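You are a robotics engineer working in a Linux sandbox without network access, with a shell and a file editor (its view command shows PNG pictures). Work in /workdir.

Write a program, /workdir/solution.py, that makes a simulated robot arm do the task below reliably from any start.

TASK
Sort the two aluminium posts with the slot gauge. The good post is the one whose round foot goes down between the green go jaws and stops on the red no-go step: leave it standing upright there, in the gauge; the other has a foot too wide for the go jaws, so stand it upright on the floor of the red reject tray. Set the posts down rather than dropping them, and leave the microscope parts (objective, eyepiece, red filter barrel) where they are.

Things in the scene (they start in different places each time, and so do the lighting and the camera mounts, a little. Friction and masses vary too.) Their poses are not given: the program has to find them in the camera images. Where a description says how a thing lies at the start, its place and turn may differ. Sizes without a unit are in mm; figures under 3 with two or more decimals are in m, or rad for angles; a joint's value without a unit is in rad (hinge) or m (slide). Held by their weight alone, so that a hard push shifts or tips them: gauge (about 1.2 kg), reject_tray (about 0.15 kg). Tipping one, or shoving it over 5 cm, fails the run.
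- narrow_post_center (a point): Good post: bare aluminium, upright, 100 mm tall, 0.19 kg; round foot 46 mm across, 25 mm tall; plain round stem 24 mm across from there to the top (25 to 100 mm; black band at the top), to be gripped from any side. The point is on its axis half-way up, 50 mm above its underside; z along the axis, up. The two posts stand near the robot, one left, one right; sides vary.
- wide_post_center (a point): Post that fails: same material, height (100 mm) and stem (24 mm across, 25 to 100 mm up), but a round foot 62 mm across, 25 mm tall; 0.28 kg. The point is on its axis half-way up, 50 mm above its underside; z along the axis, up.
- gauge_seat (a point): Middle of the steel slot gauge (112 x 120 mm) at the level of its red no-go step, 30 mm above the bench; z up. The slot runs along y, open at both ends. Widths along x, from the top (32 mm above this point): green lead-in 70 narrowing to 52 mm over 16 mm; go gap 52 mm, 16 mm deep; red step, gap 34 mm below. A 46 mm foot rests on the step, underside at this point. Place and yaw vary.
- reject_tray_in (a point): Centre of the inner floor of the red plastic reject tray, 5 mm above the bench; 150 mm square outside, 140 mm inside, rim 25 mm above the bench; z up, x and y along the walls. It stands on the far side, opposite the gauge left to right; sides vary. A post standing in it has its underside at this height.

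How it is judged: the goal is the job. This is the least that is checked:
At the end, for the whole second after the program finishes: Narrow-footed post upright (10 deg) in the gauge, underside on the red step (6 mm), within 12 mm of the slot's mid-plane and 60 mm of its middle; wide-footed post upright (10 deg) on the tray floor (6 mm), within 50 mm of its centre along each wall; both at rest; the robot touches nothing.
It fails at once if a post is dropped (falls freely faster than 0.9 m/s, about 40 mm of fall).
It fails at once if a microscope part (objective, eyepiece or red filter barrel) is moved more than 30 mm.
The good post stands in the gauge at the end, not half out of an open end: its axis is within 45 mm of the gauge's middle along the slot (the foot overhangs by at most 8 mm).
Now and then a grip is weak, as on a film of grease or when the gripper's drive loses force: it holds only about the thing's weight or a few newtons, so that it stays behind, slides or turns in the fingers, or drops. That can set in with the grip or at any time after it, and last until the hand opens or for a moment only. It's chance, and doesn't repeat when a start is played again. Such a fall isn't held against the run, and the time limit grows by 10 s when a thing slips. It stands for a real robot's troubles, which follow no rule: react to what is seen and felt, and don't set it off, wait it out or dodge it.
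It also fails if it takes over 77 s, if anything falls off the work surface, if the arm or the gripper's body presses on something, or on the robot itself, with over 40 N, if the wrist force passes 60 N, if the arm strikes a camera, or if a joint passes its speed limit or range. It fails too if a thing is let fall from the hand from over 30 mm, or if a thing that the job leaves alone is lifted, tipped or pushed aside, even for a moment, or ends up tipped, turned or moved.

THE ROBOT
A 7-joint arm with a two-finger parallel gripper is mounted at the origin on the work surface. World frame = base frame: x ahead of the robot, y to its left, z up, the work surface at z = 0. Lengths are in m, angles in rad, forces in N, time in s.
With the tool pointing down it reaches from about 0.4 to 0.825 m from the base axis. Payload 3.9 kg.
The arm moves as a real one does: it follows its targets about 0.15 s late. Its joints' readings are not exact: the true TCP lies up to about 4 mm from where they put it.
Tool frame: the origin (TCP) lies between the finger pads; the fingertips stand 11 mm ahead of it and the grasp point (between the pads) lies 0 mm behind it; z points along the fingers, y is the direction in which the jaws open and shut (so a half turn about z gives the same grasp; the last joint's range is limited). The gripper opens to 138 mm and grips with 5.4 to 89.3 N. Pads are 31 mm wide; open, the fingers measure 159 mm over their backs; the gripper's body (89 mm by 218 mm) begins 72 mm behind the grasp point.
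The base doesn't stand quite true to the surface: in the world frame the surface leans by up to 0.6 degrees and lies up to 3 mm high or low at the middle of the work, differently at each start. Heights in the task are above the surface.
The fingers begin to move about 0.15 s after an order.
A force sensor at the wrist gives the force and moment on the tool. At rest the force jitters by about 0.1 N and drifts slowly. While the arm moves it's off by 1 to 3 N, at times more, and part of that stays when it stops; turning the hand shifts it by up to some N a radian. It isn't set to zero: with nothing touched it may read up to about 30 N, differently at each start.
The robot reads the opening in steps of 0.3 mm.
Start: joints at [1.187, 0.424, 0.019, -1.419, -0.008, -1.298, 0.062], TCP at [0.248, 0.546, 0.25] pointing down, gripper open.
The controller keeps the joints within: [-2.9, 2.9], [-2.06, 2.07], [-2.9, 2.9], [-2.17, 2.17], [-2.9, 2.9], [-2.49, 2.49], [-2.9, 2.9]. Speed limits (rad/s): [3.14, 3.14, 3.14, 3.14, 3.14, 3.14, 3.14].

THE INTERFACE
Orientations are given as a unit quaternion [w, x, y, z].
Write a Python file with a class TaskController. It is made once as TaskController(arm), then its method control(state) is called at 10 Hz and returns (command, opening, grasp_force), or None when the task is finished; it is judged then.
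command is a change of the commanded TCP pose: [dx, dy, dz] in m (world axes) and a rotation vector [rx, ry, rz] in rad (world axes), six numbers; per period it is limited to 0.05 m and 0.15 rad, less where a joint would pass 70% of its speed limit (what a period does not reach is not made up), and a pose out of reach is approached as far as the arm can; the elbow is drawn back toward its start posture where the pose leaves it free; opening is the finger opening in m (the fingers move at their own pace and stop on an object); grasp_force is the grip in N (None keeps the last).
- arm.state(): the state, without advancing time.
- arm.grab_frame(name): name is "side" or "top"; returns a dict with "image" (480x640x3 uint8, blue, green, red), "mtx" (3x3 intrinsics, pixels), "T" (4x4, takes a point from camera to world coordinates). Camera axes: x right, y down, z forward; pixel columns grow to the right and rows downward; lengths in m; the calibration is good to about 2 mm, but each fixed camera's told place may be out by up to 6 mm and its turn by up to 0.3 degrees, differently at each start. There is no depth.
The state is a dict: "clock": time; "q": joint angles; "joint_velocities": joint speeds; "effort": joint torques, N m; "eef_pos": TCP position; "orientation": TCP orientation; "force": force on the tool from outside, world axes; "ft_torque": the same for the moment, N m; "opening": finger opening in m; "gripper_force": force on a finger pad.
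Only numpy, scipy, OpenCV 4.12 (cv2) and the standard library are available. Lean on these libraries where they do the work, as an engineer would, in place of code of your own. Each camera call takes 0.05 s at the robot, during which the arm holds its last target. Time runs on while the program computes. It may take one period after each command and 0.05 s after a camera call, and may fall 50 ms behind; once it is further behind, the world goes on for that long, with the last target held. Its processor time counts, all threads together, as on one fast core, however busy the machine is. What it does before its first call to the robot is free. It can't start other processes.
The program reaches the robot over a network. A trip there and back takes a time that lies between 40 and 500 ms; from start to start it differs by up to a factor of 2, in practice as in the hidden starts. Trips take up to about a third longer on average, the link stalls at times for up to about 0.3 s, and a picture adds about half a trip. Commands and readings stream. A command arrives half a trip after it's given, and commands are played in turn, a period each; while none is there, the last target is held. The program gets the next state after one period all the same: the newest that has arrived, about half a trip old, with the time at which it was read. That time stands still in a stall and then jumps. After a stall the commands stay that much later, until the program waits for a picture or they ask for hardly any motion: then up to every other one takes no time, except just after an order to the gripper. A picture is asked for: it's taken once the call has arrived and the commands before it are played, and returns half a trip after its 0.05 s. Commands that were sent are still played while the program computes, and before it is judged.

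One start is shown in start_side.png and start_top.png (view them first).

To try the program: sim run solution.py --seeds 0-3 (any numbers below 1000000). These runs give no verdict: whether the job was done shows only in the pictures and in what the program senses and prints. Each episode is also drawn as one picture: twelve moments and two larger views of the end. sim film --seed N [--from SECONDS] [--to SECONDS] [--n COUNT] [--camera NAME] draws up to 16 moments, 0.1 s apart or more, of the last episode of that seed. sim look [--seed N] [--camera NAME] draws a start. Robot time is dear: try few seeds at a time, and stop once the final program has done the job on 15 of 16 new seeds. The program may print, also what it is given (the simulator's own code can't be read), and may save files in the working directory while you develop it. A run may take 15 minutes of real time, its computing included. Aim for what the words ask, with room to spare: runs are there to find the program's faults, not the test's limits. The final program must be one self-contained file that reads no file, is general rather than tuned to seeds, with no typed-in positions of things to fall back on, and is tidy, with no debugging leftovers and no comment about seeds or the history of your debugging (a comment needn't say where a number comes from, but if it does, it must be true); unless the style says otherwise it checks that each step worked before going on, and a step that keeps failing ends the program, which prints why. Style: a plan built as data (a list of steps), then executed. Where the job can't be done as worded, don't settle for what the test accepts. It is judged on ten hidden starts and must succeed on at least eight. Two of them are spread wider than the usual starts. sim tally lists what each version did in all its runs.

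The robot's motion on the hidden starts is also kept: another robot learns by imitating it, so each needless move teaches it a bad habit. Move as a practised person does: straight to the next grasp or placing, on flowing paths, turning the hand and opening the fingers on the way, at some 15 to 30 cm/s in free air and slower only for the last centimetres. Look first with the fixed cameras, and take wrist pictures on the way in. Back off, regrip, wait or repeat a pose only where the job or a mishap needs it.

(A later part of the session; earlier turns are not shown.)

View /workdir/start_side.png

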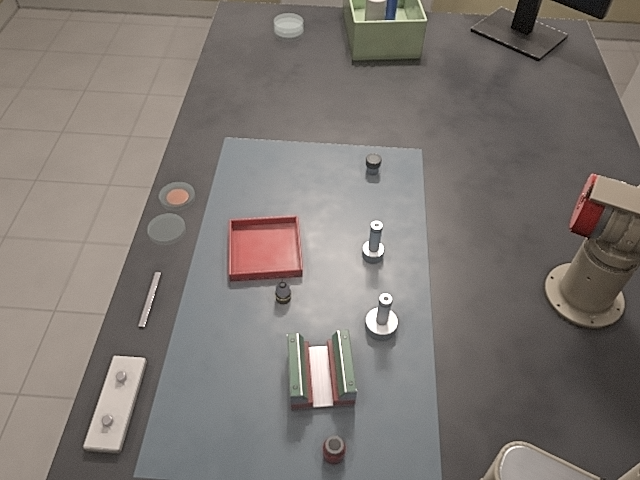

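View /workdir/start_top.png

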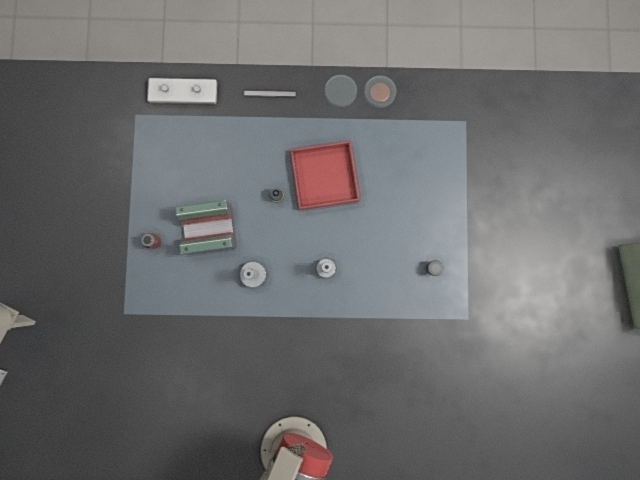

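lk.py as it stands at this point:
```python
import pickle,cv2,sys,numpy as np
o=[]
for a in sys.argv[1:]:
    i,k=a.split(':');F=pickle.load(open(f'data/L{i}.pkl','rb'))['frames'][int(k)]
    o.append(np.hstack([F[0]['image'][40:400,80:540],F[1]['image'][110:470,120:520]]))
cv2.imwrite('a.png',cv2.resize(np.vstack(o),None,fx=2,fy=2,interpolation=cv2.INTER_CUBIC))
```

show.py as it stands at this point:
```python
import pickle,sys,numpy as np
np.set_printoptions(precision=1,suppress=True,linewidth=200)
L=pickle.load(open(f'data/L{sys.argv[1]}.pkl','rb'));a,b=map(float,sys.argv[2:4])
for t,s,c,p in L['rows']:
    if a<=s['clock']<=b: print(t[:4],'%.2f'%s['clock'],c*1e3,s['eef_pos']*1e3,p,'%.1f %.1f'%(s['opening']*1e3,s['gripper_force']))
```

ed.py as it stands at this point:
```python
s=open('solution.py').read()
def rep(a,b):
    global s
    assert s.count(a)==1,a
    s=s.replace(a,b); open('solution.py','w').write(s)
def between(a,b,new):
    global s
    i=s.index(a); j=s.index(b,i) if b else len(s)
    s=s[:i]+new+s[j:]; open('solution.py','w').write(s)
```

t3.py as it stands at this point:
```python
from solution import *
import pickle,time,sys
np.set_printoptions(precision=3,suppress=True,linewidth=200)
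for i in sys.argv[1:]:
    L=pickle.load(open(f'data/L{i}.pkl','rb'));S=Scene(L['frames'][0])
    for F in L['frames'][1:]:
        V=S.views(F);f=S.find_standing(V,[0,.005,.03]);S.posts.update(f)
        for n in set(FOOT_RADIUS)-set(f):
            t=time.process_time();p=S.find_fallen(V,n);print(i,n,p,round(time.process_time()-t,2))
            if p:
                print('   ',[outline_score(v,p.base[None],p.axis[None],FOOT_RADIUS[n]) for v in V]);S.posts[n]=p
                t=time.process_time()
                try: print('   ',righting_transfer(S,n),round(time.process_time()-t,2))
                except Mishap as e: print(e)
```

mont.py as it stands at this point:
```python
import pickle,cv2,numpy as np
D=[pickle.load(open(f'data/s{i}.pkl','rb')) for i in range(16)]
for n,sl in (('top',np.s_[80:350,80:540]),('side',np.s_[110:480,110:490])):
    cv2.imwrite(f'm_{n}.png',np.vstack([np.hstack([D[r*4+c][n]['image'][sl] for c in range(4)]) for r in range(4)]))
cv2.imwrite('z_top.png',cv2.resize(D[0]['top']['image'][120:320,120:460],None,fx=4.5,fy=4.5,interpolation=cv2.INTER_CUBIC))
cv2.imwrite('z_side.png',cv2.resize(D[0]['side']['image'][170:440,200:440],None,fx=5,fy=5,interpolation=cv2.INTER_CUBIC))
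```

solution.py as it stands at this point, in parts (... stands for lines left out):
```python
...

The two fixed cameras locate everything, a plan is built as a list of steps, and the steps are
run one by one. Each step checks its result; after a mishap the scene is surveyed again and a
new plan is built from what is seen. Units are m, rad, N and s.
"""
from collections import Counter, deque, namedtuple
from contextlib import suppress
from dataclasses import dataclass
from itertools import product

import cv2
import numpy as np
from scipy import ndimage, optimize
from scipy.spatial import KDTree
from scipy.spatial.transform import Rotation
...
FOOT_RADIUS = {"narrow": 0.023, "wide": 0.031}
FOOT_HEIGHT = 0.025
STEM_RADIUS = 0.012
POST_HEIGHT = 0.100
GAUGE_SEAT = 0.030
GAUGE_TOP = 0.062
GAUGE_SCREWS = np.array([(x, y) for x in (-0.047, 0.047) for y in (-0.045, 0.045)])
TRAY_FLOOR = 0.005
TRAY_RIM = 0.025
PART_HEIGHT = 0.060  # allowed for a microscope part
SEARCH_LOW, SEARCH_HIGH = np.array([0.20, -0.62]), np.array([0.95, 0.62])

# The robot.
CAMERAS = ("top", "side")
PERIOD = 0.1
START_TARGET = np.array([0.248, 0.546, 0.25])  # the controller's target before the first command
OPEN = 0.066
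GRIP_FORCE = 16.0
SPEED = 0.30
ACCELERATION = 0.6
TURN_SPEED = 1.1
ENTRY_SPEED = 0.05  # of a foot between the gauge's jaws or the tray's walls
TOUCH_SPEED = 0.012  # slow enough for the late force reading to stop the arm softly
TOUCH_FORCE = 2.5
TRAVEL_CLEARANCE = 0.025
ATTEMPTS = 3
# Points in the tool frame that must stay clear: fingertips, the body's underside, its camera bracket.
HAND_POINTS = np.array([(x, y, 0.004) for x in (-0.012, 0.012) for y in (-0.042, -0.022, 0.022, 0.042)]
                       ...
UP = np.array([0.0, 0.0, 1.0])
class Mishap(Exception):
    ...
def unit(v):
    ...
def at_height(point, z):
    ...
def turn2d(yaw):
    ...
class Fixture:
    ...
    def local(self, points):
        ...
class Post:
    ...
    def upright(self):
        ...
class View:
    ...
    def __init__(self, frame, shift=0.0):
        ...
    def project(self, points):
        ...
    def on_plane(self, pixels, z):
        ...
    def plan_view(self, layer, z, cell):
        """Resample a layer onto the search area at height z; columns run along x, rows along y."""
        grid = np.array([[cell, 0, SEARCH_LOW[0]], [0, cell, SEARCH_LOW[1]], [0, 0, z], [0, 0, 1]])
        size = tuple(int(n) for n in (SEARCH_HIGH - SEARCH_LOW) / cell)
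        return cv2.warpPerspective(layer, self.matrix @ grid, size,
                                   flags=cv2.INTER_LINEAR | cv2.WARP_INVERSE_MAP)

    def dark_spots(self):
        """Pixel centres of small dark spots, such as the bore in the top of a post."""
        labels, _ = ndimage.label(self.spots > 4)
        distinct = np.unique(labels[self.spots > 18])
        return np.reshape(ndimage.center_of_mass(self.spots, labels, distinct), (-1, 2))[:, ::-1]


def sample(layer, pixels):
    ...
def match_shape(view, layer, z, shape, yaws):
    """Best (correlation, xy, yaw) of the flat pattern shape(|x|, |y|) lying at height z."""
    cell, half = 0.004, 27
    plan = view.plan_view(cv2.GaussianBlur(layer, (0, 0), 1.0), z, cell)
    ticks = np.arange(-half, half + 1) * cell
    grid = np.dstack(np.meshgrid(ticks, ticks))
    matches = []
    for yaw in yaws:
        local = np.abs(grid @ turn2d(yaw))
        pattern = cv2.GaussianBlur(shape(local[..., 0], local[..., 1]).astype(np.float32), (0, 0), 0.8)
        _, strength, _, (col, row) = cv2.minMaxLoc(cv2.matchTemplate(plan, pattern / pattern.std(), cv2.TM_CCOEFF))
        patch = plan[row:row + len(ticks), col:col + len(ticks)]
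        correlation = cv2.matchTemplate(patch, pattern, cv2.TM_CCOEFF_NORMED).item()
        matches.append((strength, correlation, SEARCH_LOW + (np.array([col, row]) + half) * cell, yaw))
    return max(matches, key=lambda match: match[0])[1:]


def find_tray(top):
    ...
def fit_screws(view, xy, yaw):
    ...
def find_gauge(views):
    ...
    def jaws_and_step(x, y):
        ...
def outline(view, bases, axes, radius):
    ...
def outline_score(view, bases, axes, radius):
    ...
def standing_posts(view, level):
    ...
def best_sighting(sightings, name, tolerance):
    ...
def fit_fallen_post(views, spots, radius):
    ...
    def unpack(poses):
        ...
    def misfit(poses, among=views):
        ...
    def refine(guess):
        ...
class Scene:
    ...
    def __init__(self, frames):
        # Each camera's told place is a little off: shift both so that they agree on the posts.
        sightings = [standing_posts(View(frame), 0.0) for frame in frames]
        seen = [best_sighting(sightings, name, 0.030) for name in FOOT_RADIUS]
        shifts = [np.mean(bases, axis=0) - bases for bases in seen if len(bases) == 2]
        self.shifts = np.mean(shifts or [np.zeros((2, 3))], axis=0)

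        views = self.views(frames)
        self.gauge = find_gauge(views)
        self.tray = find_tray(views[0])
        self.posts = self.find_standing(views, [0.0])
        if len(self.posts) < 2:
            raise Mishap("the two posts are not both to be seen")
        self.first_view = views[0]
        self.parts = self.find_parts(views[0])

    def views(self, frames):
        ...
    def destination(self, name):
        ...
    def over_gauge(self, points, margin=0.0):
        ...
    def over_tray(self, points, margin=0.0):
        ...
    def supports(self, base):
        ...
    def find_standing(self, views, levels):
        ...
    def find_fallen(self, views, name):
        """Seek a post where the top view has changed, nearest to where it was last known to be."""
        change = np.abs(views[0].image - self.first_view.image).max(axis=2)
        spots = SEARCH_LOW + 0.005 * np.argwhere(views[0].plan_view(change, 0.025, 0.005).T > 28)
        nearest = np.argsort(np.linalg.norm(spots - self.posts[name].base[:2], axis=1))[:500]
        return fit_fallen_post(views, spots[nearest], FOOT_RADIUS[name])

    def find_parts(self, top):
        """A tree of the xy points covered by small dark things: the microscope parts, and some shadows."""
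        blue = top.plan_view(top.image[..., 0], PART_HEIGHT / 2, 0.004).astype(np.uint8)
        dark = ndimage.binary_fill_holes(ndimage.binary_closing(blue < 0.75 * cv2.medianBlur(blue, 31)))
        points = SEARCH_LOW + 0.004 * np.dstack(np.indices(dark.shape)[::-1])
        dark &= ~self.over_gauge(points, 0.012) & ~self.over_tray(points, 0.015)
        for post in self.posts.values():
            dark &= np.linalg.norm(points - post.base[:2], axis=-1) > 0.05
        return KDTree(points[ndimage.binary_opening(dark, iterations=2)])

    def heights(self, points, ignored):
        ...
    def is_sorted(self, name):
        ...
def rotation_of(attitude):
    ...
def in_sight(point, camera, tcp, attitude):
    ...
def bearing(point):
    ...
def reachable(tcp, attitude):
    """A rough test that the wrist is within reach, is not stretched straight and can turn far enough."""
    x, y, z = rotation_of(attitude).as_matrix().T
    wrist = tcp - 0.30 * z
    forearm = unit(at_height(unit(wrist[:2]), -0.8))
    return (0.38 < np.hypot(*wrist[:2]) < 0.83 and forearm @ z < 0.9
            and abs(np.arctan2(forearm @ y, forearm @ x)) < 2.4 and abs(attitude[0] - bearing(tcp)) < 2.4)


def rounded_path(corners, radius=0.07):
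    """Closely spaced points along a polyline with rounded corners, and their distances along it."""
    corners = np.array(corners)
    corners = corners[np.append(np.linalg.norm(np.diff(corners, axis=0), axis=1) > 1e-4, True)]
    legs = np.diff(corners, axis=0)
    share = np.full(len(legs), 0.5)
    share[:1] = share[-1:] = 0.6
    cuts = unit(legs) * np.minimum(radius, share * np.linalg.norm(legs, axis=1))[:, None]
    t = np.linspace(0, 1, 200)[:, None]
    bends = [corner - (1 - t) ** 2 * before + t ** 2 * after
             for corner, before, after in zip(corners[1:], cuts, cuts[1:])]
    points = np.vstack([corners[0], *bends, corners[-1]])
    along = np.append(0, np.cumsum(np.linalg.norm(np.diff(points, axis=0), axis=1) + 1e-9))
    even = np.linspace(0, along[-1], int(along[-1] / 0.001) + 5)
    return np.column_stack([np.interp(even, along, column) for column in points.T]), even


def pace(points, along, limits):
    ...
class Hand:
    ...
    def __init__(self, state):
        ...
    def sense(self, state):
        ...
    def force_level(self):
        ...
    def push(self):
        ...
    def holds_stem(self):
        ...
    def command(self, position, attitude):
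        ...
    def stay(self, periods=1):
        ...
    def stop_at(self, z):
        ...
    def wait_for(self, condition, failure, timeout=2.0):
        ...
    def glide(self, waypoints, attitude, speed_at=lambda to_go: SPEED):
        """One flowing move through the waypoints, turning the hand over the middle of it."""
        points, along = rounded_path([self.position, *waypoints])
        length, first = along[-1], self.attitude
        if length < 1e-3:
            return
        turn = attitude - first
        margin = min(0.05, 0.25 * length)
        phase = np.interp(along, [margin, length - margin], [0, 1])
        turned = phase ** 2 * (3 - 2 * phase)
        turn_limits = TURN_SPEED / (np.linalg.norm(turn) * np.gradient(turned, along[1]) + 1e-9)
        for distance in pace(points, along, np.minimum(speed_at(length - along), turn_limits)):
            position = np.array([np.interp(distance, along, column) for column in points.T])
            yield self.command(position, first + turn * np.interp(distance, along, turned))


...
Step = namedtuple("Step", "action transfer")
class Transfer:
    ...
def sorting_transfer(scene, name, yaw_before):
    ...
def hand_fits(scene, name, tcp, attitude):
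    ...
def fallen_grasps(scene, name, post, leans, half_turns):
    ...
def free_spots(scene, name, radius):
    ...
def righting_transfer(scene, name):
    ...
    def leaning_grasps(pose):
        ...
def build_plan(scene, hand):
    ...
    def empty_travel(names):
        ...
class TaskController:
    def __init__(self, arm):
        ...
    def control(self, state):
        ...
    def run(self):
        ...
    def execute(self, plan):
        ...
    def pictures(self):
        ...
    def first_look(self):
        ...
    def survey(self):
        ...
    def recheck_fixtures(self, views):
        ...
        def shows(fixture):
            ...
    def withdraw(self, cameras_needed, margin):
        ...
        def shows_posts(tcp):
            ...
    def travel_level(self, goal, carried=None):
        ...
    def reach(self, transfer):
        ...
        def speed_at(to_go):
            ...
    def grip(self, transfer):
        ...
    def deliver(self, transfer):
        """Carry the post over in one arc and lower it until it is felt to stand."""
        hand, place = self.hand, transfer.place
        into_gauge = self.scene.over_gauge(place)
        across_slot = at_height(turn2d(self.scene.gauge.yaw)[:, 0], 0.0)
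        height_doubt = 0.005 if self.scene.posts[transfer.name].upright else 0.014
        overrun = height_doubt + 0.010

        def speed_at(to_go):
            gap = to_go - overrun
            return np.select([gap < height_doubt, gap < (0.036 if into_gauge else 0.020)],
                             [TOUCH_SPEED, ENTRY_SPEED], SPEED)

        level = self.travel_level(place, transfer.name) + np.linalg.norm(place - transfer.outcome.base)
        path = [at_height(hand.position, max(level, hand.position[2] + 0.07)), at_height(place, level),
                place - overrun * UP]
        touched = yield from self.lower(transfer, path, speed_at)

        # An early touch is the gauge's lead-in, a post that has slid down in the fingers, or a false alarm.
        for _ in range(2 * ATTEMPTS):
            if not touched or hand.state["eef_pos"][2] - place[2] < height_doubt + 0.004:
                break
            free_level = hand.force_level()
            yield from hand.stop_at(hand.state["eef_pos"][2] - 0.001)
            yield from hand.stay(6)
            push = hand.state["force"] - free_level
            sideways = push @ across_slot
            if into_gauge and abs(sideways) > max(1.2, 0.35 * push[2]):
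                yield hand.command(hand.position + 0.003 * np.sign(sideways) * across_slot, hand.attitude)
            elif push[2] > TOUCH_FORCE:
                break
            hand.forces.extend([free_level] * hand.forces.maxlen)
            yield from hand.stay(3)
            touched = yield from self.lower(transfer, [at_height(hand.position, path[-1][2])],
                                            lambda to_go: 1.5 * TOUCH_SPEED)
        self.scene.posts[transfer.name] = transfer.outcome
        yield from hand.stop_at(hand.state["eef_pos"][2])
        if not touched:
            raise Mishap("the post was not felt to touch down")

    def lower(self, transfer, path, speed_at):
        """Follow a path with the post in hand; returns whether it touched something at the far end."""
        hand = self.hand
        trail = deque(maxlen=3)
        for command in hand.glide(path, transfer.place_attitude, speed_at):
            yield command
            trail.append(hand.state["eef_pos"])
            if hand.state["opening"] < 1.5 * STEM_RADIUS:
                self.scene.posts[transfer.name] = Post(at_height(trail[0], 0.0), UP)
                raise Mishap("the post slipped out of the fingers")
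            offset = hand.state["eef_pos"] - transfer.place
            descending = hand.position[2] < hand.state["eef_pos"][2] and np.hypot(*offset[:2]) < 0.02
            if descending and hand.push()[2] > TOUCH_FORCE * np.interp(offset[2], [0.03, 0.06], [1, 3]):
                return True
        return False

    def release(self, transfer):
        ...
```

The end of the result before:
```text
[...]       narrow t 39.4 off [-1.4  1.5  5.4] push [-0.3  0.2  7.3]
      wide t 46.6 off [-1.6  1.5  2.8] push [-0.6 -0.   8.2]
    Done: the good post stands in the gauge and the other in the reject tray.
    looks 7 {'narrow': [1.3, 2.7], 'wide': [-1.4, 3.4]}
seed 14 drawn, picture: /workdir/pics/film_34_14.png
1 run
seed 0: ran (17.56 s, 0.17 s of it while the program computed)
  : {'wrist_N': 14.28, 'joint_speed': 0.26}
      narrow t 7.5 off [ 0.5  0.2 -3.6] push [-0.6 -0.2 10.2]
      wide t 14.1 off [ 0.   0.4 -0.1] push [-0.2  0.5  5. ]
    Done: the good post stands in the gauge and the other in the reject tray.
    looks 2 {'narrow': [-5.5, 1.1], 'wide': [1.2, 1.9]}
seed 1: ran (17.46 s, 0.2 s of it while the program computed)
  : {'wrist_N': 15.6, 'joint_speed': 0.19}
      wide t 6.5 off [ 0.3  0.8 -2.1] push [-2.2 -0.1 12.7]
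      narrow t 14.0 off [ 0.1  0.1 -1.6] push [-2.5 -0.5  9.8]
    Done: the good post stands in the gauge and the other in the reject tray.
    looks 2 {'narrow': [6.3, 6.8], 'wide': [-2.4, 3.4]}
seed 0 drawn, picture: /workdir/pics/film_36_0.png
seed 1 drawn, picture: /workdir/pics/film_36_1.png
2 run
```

```bash
cd /workdir; python3 lk.py 11:1 11:2; python3 show.py 0 5.6 7.6;python3 show.py 1 12.2 14; python3 show.py 14 15 17.5; python3 - <<'E'
import pickle,numpy as np
np.set_printoptions(precision=2,suppress=True,linewidth=200)
for t,s,c,p in pickle.load(open('data/L14.pkl','rb'))['rows'][50:400:6]: print(t,round(s['clock'],1),c,s['q'],np.abs(s['joint_velocities']).max().round(1))
E
```

View /workdir/a.png

View /workdir/pics/film_34_14.png

```text
deli 5.67 [614.4 181.3 122.2] [591.9 189.3 161.1] [3.1 0.9 2.7] 23.6 16.0
deli 5.77 [614.7 181.2 117.3] [604.4 177.  149.3] [ 2.4 -3.9  1.1] 23.6 16.0
deli 5.88 [614.8 181.1 112.4] [609.6 180.6 136.1] [ 1.1  0.  -0.2] 23.6 16.0
deli 5.97 [614.8 181.1 107.4] [612.2 183.2 129. ] [1.5 0.5 0.4] 23.6 16.0
deli 6.08 [614.8 181.1 102.5] [615.1 185.6 124. ] [ 0.2  0.9 -0.5] 23.6 16.0
deli 6.17 [614.8 181.1  97.8] [616.9 187.6 119.7] [0.6 0.  1.1] 23.6 16.0
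deli 6.27 [614.8 181.1  96.1] [615.8 187.2 113.9] [-0.2 -0.4 -0.7] 23.6 16.0
deli 6.38 [614.8 181.1  94.9] [616.4 182.8 108. ] [ 1.4 -0.6 -0. ] 23.6 16.0
deli 6.47 [614.8 181.1  93.7] [616.8 178.6 102.7] [-0.1  0.4 -0.2] 23.6 16.0
deli 6.58 [614.8 181.1  92.5] [615.5 176.1  97.6] [-0.7 -1.3 -1.5] 23.6 16.0
deli 6.67 [614.8 181.1  91.4] [616.1 178.9  96. ] [ 1.7  0.1 -0.7] 23.6 16.0
deli 6.78 [614.8 181.1  90.2] [616.2 179.2  94.9] [ 0.4 -1.2 -0.2] 23.6 16.0
deli 6.88 [614.8 181.1  89. ] [615.8 179.9  93.6] [ 0.8 -0.8  0.5] 23.6 16.0
deli 6.97 [614.8 181.1  87.8] [615.  181.   92.2] [ 0.3 -0.7  0.1] 23.6 16.0
deli 7.07 [614.8 181.1  86.6] [614.8 181.5  91. ] [ 0.  -0.7  0. ] 23.6 16.0
deli 7.18 [614.8 181.1  85.5] [614.8 181.5  89.6] [ 0.4 -0.1  0.4] 23.6 16.0
deli 7.27 [614.8 181.1  84.3] [614.8 181.5  88.7] [ 0.4 -0.1  2. ] 23.6 16.0
deli 7.38 [614.8 181.1  88.4] [615.2 181.3  88.4] [-0.1 -0.4  6.6] 23.6 16.0
rele 7.47 [614.8 181.1  88.4] [615.3 181.3  88.4] [-0.6 -0.2 10.2] 23.6 16.0
rele 7.58 [614.8 181.1  88.4] [615.3 181.2  88.3] [-0.5  0.4 13.7] 23.6 16.0
deli 12.21 [ 671.5 -136.   133.6] [ 609.2 -166.9  168.2] [1.4 0.6 2.5] 23.6 16.0
deli 12.30 [ 672.9 -135.2  126.8] [ 632.8 -155.2  164.3] [ 3.5 -0.6  1.2] 23.6 16.0
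deli 12.42 [ 673.5 -134.9  121.9] [ 653.4 -139.8  153.5] [ 0.2 -0.4  2.1] 23.6 16.0
deli 12.51 [ 673.8 -134.7  117. ] [ 662.8 -131.3  142.5] [-0.4  3.2  1.8] 23.6 16.0
deli 12.61 [ 673.9 -134.7  112.1] [ 667.7 -133.7  132.7] [-0.   0.5 -0.4] 23.6 16.0
deli 12.70 [ 673.9 -134.7  107.2] [ 670.3 -135.2  126.6] [-0.6 -0.1  0.2] 23.6 16.0
deli 12.82 [ 673.9 -134.7  102.3] [ 673.1 -136.9  121.4] [ 0.2  0.  -0.8] 23.6 16.0
deli 12.91 [ 673.9 -134.7   97.7] [ 675.4 -138.   118.1] [ 0.3 -0.1 -0.9] 23.6 16.0
deli 13.02 [ 673.9 -134.7   96.1] [ 676.4 -138.8  113.4] [-0.9 -0.8 -0.1] 23.6 16.0
deli 13.11 [ 673.9 -134.7   94.9] [ 674.7 -138.6  107.5] [-0.7  0.4 -0.3] 23.6 16.0
deli 13.22 [ 673.9 -134.7   93.7] [ 672.3 -136.5  101.6] [-0.  -0.2  0.1] 23.6 16.0
deli 13.32 [ 673.9 -134.7   92.5] [ 672.1 -135.2   97.5] [-0.8  0.5 -1.1] 23.6 16.0
deli 13.41 [ 673.9 -134.7   91.3] [ 672.4 -135.5   95.8] [-1.2 -1.3 -0.5] 23.6 16.0
deli 13.51 [ 673.9 -134.7   90.2] [ 672.6 -135.4   94.5] [-1.6 -0.9  0.3] 23.6 16.0
deli 13.61 [ 673.9 -134.7   89. ] [ 672.6 -135.3   93.2] [-1.7 -1.8  0.1] 23.6 16.0
deli 13.71 [ 673.9 -134.7   87.8] [ 672.8 -135.1   91.9] [-1.9 -1.3 -0. ] 23.6 16.0
deli 13.80 [ 673.9 -134.7   86.6] [ 673.4 -134.4   90.8] [-0.8 -1.3 -0.2] 23.6 16.0
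deli 13.91 [ 673.9 -134.7   90.6] [ 673.7 -134.3   90.6] [-2.3 -0.3  5.3] 23.6 16.0
deli 15.09 [488.9  -9.1 162.8] [562.3  69.2 154.1] [4.4 2.6 0.5] 22.3 15.7
deli 15.19 [469.8 -27.2 157.8] [543.2  49.6 160.4] [-0.7  2.6 -0.1] 22.3 15.7
deli 15.29 [456.2 -40.  146.5] [522.7  29.5 162.6] [ 1.6  1.1 -1.7] 22.3 15.7
deli 15.39 [447.4 -48.3 128.7] [501.8   8.7 163. ] [-0.4 -0.9 -0.8] 22.3 15.7
deli 15.49 [443.1 -52.4 103.5] [482.3 -11.5 160.1] [ 0.7 -2.6  3.8] 22.3 15.7
deli 15.59 [442.8 -52.7  78.4] [465.  -30.1 151.7] [-0.2 -1.4  3.3] 22.3 15.7
deli 15.68 [442.8 -52.7  59.1] [453.1 -42.4 139.1] [-0.9 -1.2 -0.6] 22.3 15.7
deli 15.79 [442.8 -52.7  45.8] [448.3 -47.3 118.6] [ 0.2  0.6 -0.7] 22.3 15.7
deli 15.89 [442.8 -52.7  38.2] [445.9 -48.2  94.9] [-0.2  1.  -0.5] 22.3 15.7
deli 15.97 [442.8 -52.7  33.5] [445.  -50.1  77.1] [-0.5  0.6 -0.7] 22.3 15.7
deli 16.07 [442.8 -52.7  31.9] [444.9 -52.3  61.4] [-1.  -0.8  0.3] 22.3 15.7
deli 16.07 [442.8 -52.7  30.7] [444.9 -52.3  61.4] [-1.  -0.7  0.3] 22.3 15.7
deli 16.29 [442.8 -52.7  29.5] [444.9 -52.4  39.3] [ 0.1  0.9 -1. ] 22.3 15.7
deli 16.38 [442.8 -52.7  28.3] [444.1 -52.3  35.9] [0.3 0.8 0.4] 22.3 15.7
deli 16.48 [442.8 -52.7  27.1] [443.8 -52.4  33.9] [0.5 0.1 0.7] 22.3 15.7
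deli 16.59 [442.8 -52.7  25.9] [443.2 -52.4  31.8] [0.2 0.8 0.5] 22.3 15.7
deli 16.69 [442.8 -52.7  31.2] [443.1 -52.4  31.2] [ 0.7  0.6 10.8] 22.3 16.4
rele 16.79 [442.8 -52.7  31.2] [443.1 -52.4  31. ] [-0.1  0.3 19.9] 22.3 16.8
rele 16.89 [442.8 -52.7  31.2] [443.2 -52.3  30.8] [-1.7 -0.1 28.4] 22.5 17.2
rele 16.99 [442.8 -52.7  31.2] [443.2 -52.3  30.7] [-3.   0.5 35.2] 22.5 17.5
rele 17.08 [442.8 -52.7  31.2] [443.2 -52.3  30.7] [-2.6  0.4 33. ] 22.5 17.4
rele 17.18 [442.8 -52.7  31.2] [443.2 -52.2  30.7] [ 0.2 -0.4 14.2] 22.8 5.6
surv 17.28 [442.8 -52.7  34. ] [441.5 -51.4  29.8] [-0.8 -1.3 -3.1] 41.2 0.0
surv 17.38 [442.8 -52.7  42.1] [443.4 -51.7  29.4] [ 0.3 -0.1 -4.7] 61.9 0.0
surv 17.49 [442.8 -52.7  55.6] [442.1 -51.7  29.2] [-0.5 -1.  -6.4] 65.5 0.0
release 5.4 [ 0.6  -0.03  0.17] [ 0.14  0.52 -0.21 -1.5   0.1  -1.13 -0.59] 0.2
survey 6.0 [ 0.6  -0.03  0.22] [ 0.1   0.51 -0.16 -1.47  0.09 -1.17 -0.58] 0.3
survey 7.1 [0.63 0.03 0.22] [ 0.09  0.48 -0.12 -1.42  0.06 -1.24 -0.54] 0.2
survey 7.7 [0.69 0.19 0.22] [ 0.23  0.57 -0.04 -1.26  0.02 -1.32 -0.32] 0.5
survey 8.3 [0.72 0.29 0.22] [ 0.36  0.76  0.05 -0.92 -0.03 -1.46 -0.11] 0.6
reach 10.3 [0.68 0.23 0.21] [ 0.39  0.81  0.08 -0.83 -0.05 -1.5  -0.07] 0.4
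reach 10.9 [0.59 0.09 0.18] [ 0.32  0.58 -0.01 -1.28  0.01 -1.28 -0.09] 0.7
reach 11.5 [0.59 0.08 0.08] [ 0.27  0.53 -0.1  -1.59  0.06 -1.02  0.05] 0.4
reach 12.1 [0.59 0.08 0.05] [ 0.26  0.59 -0.09 -1.65  0.07 -0.9   0.08] 0.1
reach 12.7 [0.59 0.08 0.04] [ 0.25  0.62 -0.07 -1.68  0.06 -0.84  0.08] 0.0
grip 13.3 [0.59 0.08 0.04] [ 0.24  0.63 -0.06 -1.68  0.05 -0.83  0.09] 0.0
grip 13.9 [0.59 0.08 0.04] [ 0.23  0.63 -0.06 -1.68  0.03 -0.83  0.1 ] 0.1
deliver 14.5 [0.58 0.08 0.11] [ 0.23  0.62 -0.04 -1.68  0.04 -0.85  0.11] 0.3
deliver 15.1 [ 0.49 -0.01  0.16] [ 0.21  0.44 -0.05 -1.65  0.03 -1.04  0.09] 0.4
deliver 15.7 [ 0.44 -0.05  0.06] [ 0.09  0.29 -0.13 -1.94  0.05 -0.92 -0.08] 0.5
deliver 16.3 [ 0.44 -0.05  0.03] [ 0.05  0.43 -0.12 -2.06  0.09 -0.65 -0.13] 0.1
release 16.9 [ 0.44 -0.05  0.03] [ 0.05  0.45 -0.12 -2.06  0.09 -0.64 -0.13] 0.0
survey 17.5 [ 0.44 -0.05  0.06] [ 0.05  0.45 -0.12 -2.07  0.09 -0.63 -0.14] 0.2
survey 18.1 [ 0.45 -0.06  0.2 ] [ 0.06  0.36 -0.13 -2.03  0.07 -0.76 -0.12] 0.6
survey 18.7 [ 0.48 -0.09  0.22] [ 0.05  0.21 -0.14 -1.82  0.04 -1.11 -0.12] 0.4
survey 19.9 [ 0.41 -0.16  0.22] [-0.04  0.25 -0.14 -1.76  0.04 -1.14 -0.2 ] 0.3
survey 20.3 [ 0.3  -0.28  0.22] [-0.16  0.18 -0.2  -1.85  0.04 -1.12 -0.38] 0.6
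reach 22.7 [ 0.29 -0.28  0.22] [-0.45  0.13 -0.3  -1.91  0.04 -1.1  -0.77] 0.0
reach 23.2 [ 0.37 -0.16  0.21] [-0.36  0.11 -0.23 -1.95  0.02 -1.1  -0.6 ] 0.7
reach 23.9 [ 0.44 -0.05  0.14] [-0.1   0.41 -0.01 -1.68 -0.06 -1.49 -0.14] 0.9
reach 24.5 [ 0.44 -0.05  0.07] [-0.03  0.78  0.06 -1.48 -0.07 -1.67 -0.02] 0.2
reach 25.1 [ 0.44 -0.05  0.03] [-0.03  0.85  0.06 -1.48 -0.07 -1.61 -0.02] 0.1
reach 25.7 [ 0.44 -0.05  0.03] [-0.03  0.88  0.05 -1.48 -0.07 -1.58 -0.02] 0.0
grip 26.3 [ 0.44 -0.05  0.02] [-0.03  0.89  0.05 -1.48 -0.07 -1.57 -0.02] 0.0
grip 26.9 [ 0.44 -0.05  0.02] [-0.03  0.89  0.05 -1.48 -0.07 -1.56 -0.02] 0.0
deliver 27.5 [ 0.44 -0.05  0.09] [-0.02  0.89  0.05 -1.49 -0.07 -1.57 -0.02] 0.2
deliver 28.1 [ 0.44 -0.05  0.14] [ 0.02  0.59  0.04 -1.65 -0.1  -1.43 -0.14] 0.8
deliver 28.7 [ 0.44 -0.05  0.15] [-0.07  0.19  0.03 -1.99  0.03 -0.94 -0.64] 1.3
deliver 29.2 [ 0.44 -0.05  0.09] [-0.42  0.2   0.01 -2.14  0.71 -0.8  -1.79] 2.3
deliver 29.9 [ 0.44 -0.05  0.07] [-0.69  0.48  0.04 -2.14  1.02 -0.96 -2.47] 0.1
deliver 30.5 [ 0.44 -0.05  0.06] [-0.69  0.51  0.05 -2.14  1.04 -0.95 -2.5 ] 0.0
deliver 31.1 [ 0.44 -0.05  0.06] [-0.69  0.52  0.05 -2.15  1.05 -0.94 -2.52] 0.0
survey 31.7 [ 0.44 -0.05  0.07] [-0.69  0.52  0.04 -2.15  1.05 -0.94 -2.51] 0.0
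survey 32.2 [ 0.44 -0.05  0.15] [-0.65  0.39  0.01 -2.12  0.96 -1.01 -2.35] 1.0
survey 32.9 [ 0.42 -0.04  0.22] [-0.16  0.16 -0.01 -1.99  0.23 -0.95 -1.33] 1.6
reach 33.5 [ 0.4  -0.01  0.22] [ 0.08  0.08  0.02 -1.95 -0.05 -1.14 -0.91] 0.1
reach 34.5 [ 0.43 -0.05  0.14] [ 0.07  0.14 -0.02 -1.96 -0.06 -1.07 -0.94] 0.2
reach 35.1 [ 0.43 -0.05  0.06] [ 0.07  0.29 -0.11 -1.98 -0.01 -0.91 -0.56] 0.6
grip 35.7 [ 0.43 -0.05  0.06] [ 0.07  0.39 -0.11 -2.04  0.01 -0.77 -0.51] 0.0
deliver 36.3 [ 0.43 -0.05  0.06] [ 0.08  0.39 -0.11 -2.04  0.01 -0.77 -0.51] 0.0
deliver 36.9 [ 0.46 -0.06  0.16] [ 0.08  0.35 -0.11 -2.02  0.01 -0.83 -0.51] 0.4
deliver 37.5 [ 0.63 -0.11  0.17] [ 0.03  0.37 -0.09 -1.73  0.   -1.1  -0.55] 0.7
deliver 38.1 [ 0.69 -0.13  0.12] [-0.1   0.66 -0.02 -1.27 -0.03 -1.26 -0.59] 0.4
deliver 38.7 [ 0.69 -0.13  0.1 ] [-0.13  0.74  0.01 -1.22 -0.04 -1.22 -0.58] 0.1
deliver 39.3 [ 0.69 -0.13  0.1 ] [-0.13  0.76  0.01 -1.25 -0.05 -1.18 -0.58] 0.0
reach 39.9 [ 0.69 -0.13  0.11] [-0.14  0.76  0.02 -1.25 -0.06 -1.19 -0.57] 0.0
reach 40.5 [ 0.62 -0.15  0.19] [-0.14  0.72  0.03 -1.2  -0.06 -1.27 -0.57] 0.4
reach 41.1 [ 0.45 -0.2   0.19] [-0.18  0.47 -0.01 -1.47 -0.04 -1.23 -0.67] 0.7
reach 41.7 [ 0.39 -0.21  0.1 ] [-0.27  0.26 -0.1  -1.84 -0.03 -1.07 -0.83] 0.5
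grip 42.3 [ 0.39 -0.21  0.06] [-0.29  0.36 -0.11 -2.01 -0.02 -0.8  -0.86] 0.3
grip 42.9 [ 0.39 -0.21  0.06] [-0.29  0.39 -0.11 -2.03 -0.01 -0.75 -0.87] 0.0
deliver 43.5 [ 0.39 -0.21  0.11] [-0.29  0.4  -0.11 -2.03 -0.01 -0.75 -0.87] 0.0
deliver 44.1 [ 0.44 -0.1   0.17] [-0.26  0.27 -0.12 -1.95 -0.02 -0.97 -0.83] 0.4
deliver 44.7 [0.52 0.06 0.17] [-0.02  0.27 -0.02 -1.86 -0.03 -1.06 -0.49] 0.6
```

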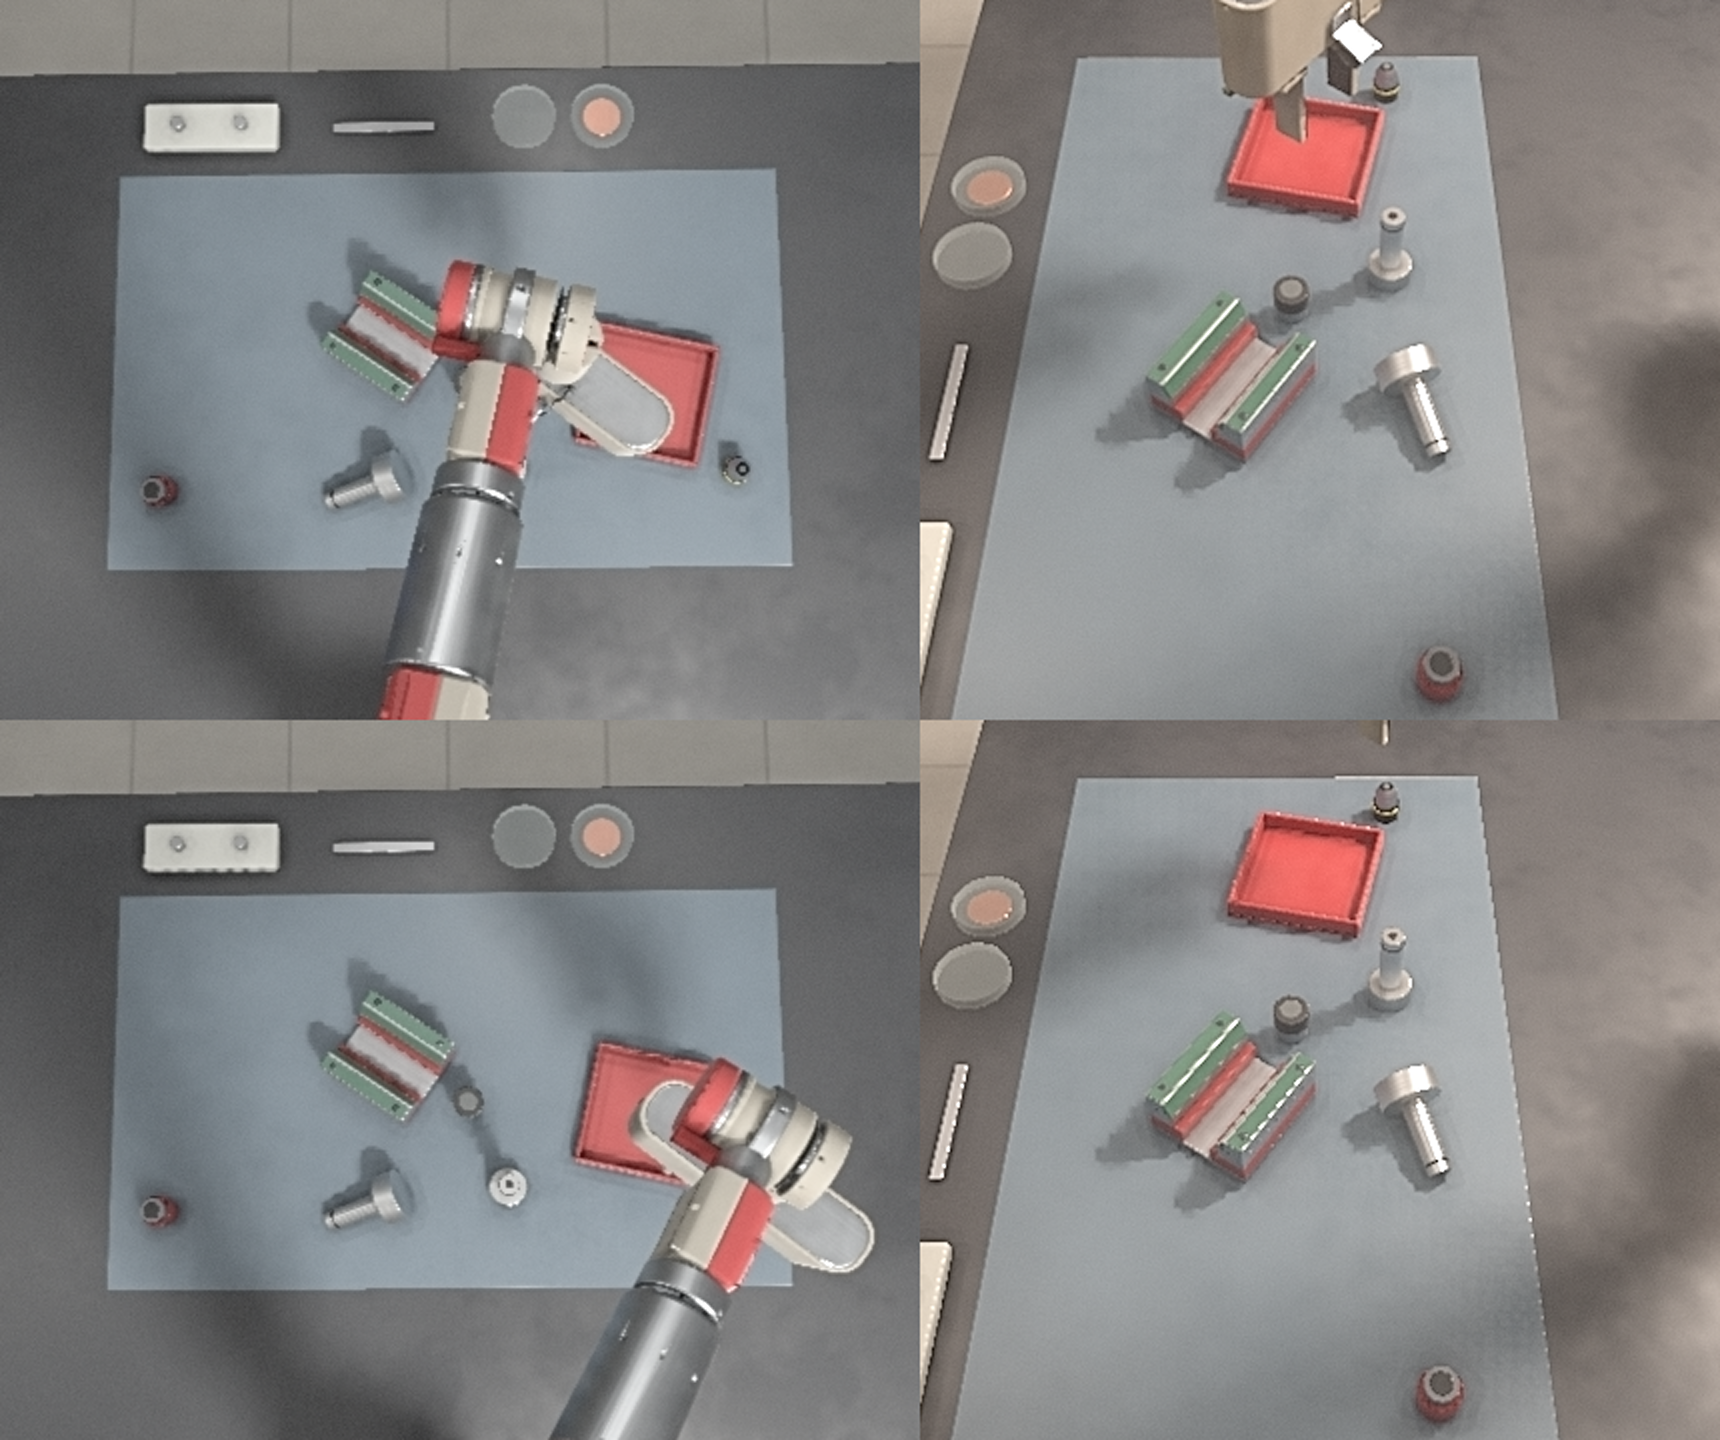

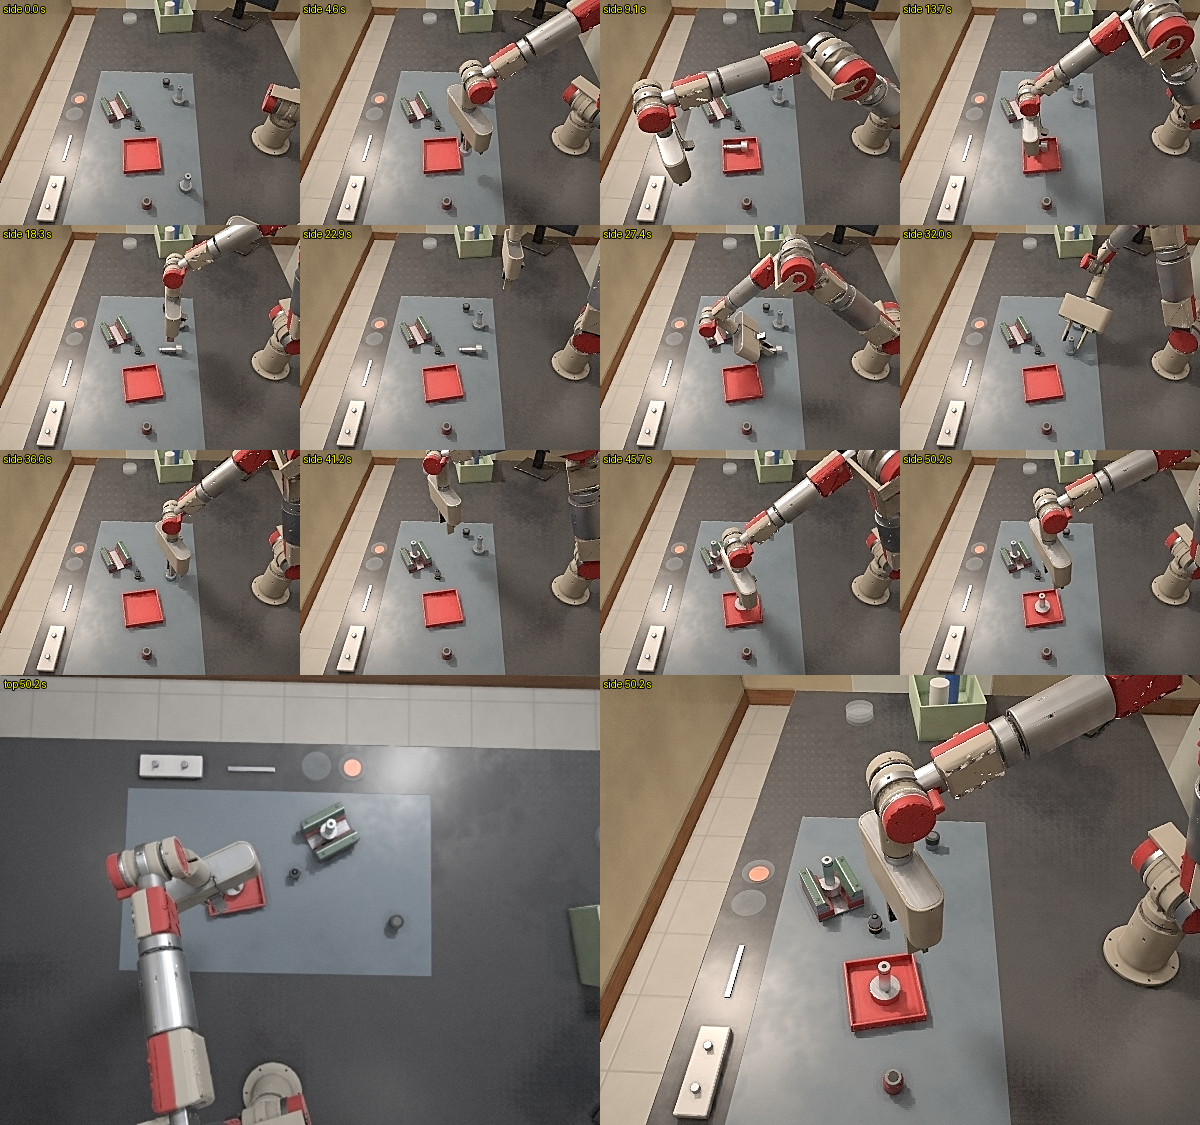

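```bash
cd /workdir; python3 - <<'E'
from ed import *
rep('''    def dark_spots(self):''','''    def news_since(self, earlier):
        """This view without the edges that an earlier one from the same camera already had."""
        change = np.linalg.norm(self.gradient - earlier.gradient, axis=2, keepdims=True)
        news = copy(self)
        news.gradient = self.gradient * (change > 0.6 * np.linalg.norm(self.gradient, axis=2, keepdims=True))
        return news

    def dark_spots(self):''')
rep('from dataclasses','from copy import copy\nfrom dataclasses')
rep('self.first_view = views[0]','self.first_views = views')
between('        """Seek a post where','    def find_parts','''        """Seek a post among the new edges in the views, nearest to where it was last known to be."""
        views = [view.news_since(first) for view, first in zip(views, self.first_views)]
        busy = cv2.GaussianBlur(np.linalg.norm(views[0].gradient, axis=2), (0, 0), 3)
        spots = SEARCH_LOW + 0.006 * np.argwhere(views[0].plan_view(busy, 0.025, 0.006).T > 6)
        nearest = np.argsort(np.linalg.norm(spots - self.posts[name].base[:2], axis=1))[:500]
        return fit_fallen_post(views, spots[nearest], FOOT_RADIUS[name])

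''')
rep('''    return (0.38 < np.hypot(*wrist[:2]) < 0.83 and''','''    return (0.38 + 0.08 * abs(attitude[1]) < np.hypot(*wrist[:2]) < 0.83 and''')
rep('''        turn_limits = TURN_SPEED / (np.linalg.norm(turn) * np.gradient''','''        turn_limits = 1 / (np.linalg.norm(turn / TURN_SPEEDS) * np.gradient''')
rep('TURN_SPEED = 1.1','TURN_SPEEDS = (1.1, 0.65)  # of yaw and lean')
rep('PERIOD = 0.1\n','PERIOD = 0.1\nINNER_REACH = 0.40\n')
rep('''def rounded_path(''','''def skirting_base(corners):
    """The corners of a path, with one added on any leg that cuts inside the arm's reach."""
    yield corners[0]
    for start, end in zip(corners, corners[1:]):
        leg = np.linspace(start, end, 21)
        radii = np.hypot(leg[:, 0], leg[:, 1])
        if radii.min() < min(INNER_REACH, radii[0], radii[-1]) - 0.03:
            nearest = leg[radii.argmin()]
            yield at_height(INNER_REACH * unit(nearest[:2]), nearest[2])
        yield end


def rounded_path(''')
rep('rounded_path([self.position, *waypoints])','rounded_path(list(skirting_base([self.position, *waypoints])))')
rep('[0.03, 0.06], [1, 3]','[0.015, 0.05], [1, 3]')
rep('else 0.014','else 0.016')
E
python3 t3.py 11 14; python3 - <<'E'
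from solution import *
import pickle
for i in [*range(11),12,13,14]:
    L=pickle.load(open(f'data/L{i}.pkl','rb'));S=Scene(L['frames'][0]);V=S.views(L['frames'][-1])
    print(i,[[(round(float(s[0]),2),s[1],l) for l in(0,.005,.03) for s in standing_posts(v,l) if S.supports(s[2])] for v in V])
exec(open('solution.py').read().replace('    return max(matches,','    print(round(max(matches,key=lambda m:m[0])[1],2),end=" ")\n    return max(matches,'))
for i in range(16):
    d=pickle.load(open(f'data/s{i}.pkl','rb'));Scene([d['top'],d['side']])
E
```

```text
11 wide Post(base=array([0.425, 0.052, 0.035]), axis=array([-0.326,  0.905, -0.272])) 1.98
    [array([0.535]), array([0.594])]
    Transfer(name='wide', pick=array([0.407, 0.103, 0.019]), pick_attitude=array([1.916, 0.886]), place=array([ 0.52 , -0.244,  0.061]), place_attitude=array([ 1.047, -0.96 ]), outcome=Post(base=array([ 0.52 , -0.244,  0.005]), axis=array([0., 0., 1.]))) 0.03
11 wide Post(base=array([0.425, 0.052, 0.035]), axis=array([-0.327,  0.905, -0.271])) 1.93
    [array([0.528]), array([0.624])]
    Transfer(name='wide', pick=array([0.407, 0.103, 0.02 ]), pick_attitude=array([1.917, 0.886]), place=array([ 0.52 , -0.244,  0.061]), place_attitude=array([ 1.047, -0.959]), outcome=Post(base=array([ 0.52 , -0.244,  0.005]), axis=array([0., 0., 1.]))) 0.03
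14 narrow None 1.79
14 narrow None 1.72
14 narrow None 1.64
14 narrow Post(base=array([ 0.384, -0.051,  0.028]), axis=array([ 0.993,  0.07 , -0.092])) 1.61
    [array([0.553]), array([0.638])]
    Transfer(name='narrow', pick=array([ 0.439, -0.047,  0.023]), pick_attitude=array([0.07 , 0.798]), place=array([ 0.437, -0.053,  0.056]), place_attitude=array([-1.571, -0.865]), outcome=Post(base=array([ 0.437, -0.053,  0.   ]), axis=array([0., 0., 1.]))) 0.03
0 [[(0.81, 'narrow', 0.03)], [(0.75, 'wide', 0.005), (0.78, 'narrow', 0.03)]]
1 [[(0.71, 'wide', 0.005)], [(0.82, 'wide', 0.005), (0.63, 'narrow', 0.03)]]
2 [[(0.66, 'wide', 0.005), (0.73, 'narrow', 0.03)], [(0.62, 'wide', 0.005), (0.74, 'narrow', 0.03)]]
3 [[(0.52, 'wide', 0.005), (0.67, 'narrow', 0.03)], [(0.76, 'wide', 0.005), (0.72, 'narrow', 0.03)]]
4 [[(0.74, 'wide', 0.005), (0.51, 'narrow', 0.03)], [(0.71, 'narrow', 0.03)]]
5 [[(0.65, 'wide', 0.005), (0.71, 'narrow', 0.03)], [(0.75, 'wide', 0.005)]]
6 [[(0.73, 'wide', 0.005)], [(0.63, 'wide', 0.005), (0.67, 'narrow', 0.03)]]
7 [[(0.78, 'wide', 0.005), (0.74, 'narrow', 0.03)], [(0.78, 'wide', 0.005)]]
8 [[(0.69, 'narrow', 0.03)], [(0.65, 'wide', 0.005), (0.77, 'narrow', 0.03)]]
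9 [[(0.71, 'wide', 0.005)], [(0.74, 'wide', 0.005), (0.65, 'narrow', 0.03)]]
10 [[(0.75, 'wide', 0.005), (0.73, 'narrow', 0.03)], [(0.68, 'wide', 0.005), (0.69, 'narrow', 0.03)]]
12 [[(0.83, 'wide', 0.005), (0.68, 'narrow', 0.03)], [(0.8, 'wide', 0.005)]]
13 [[(0.76, 'wide', 0.005), (0.71, 'narrow', 0.03)], [(0.74, 'wide', 0.005), (0.59, 'narrow', 0.03)]]
14 [[(0.71, 'narrow', 0.03)], [(0.84, 'wide', 0.005), (0.69, 'narrow', 0.03)]]
0.91 0.97 0.92 0.98 0.89 0.99 0.88 0.97 0.87 0.97 0.79 0.98 0.86 0.97 0.86 0.97 0.75 0.97 0.88 0.98 0.9 0.98 0.89 0.98 0.86 0.96 0.95 0.97 0.87 0.98 0.9 0.98
```

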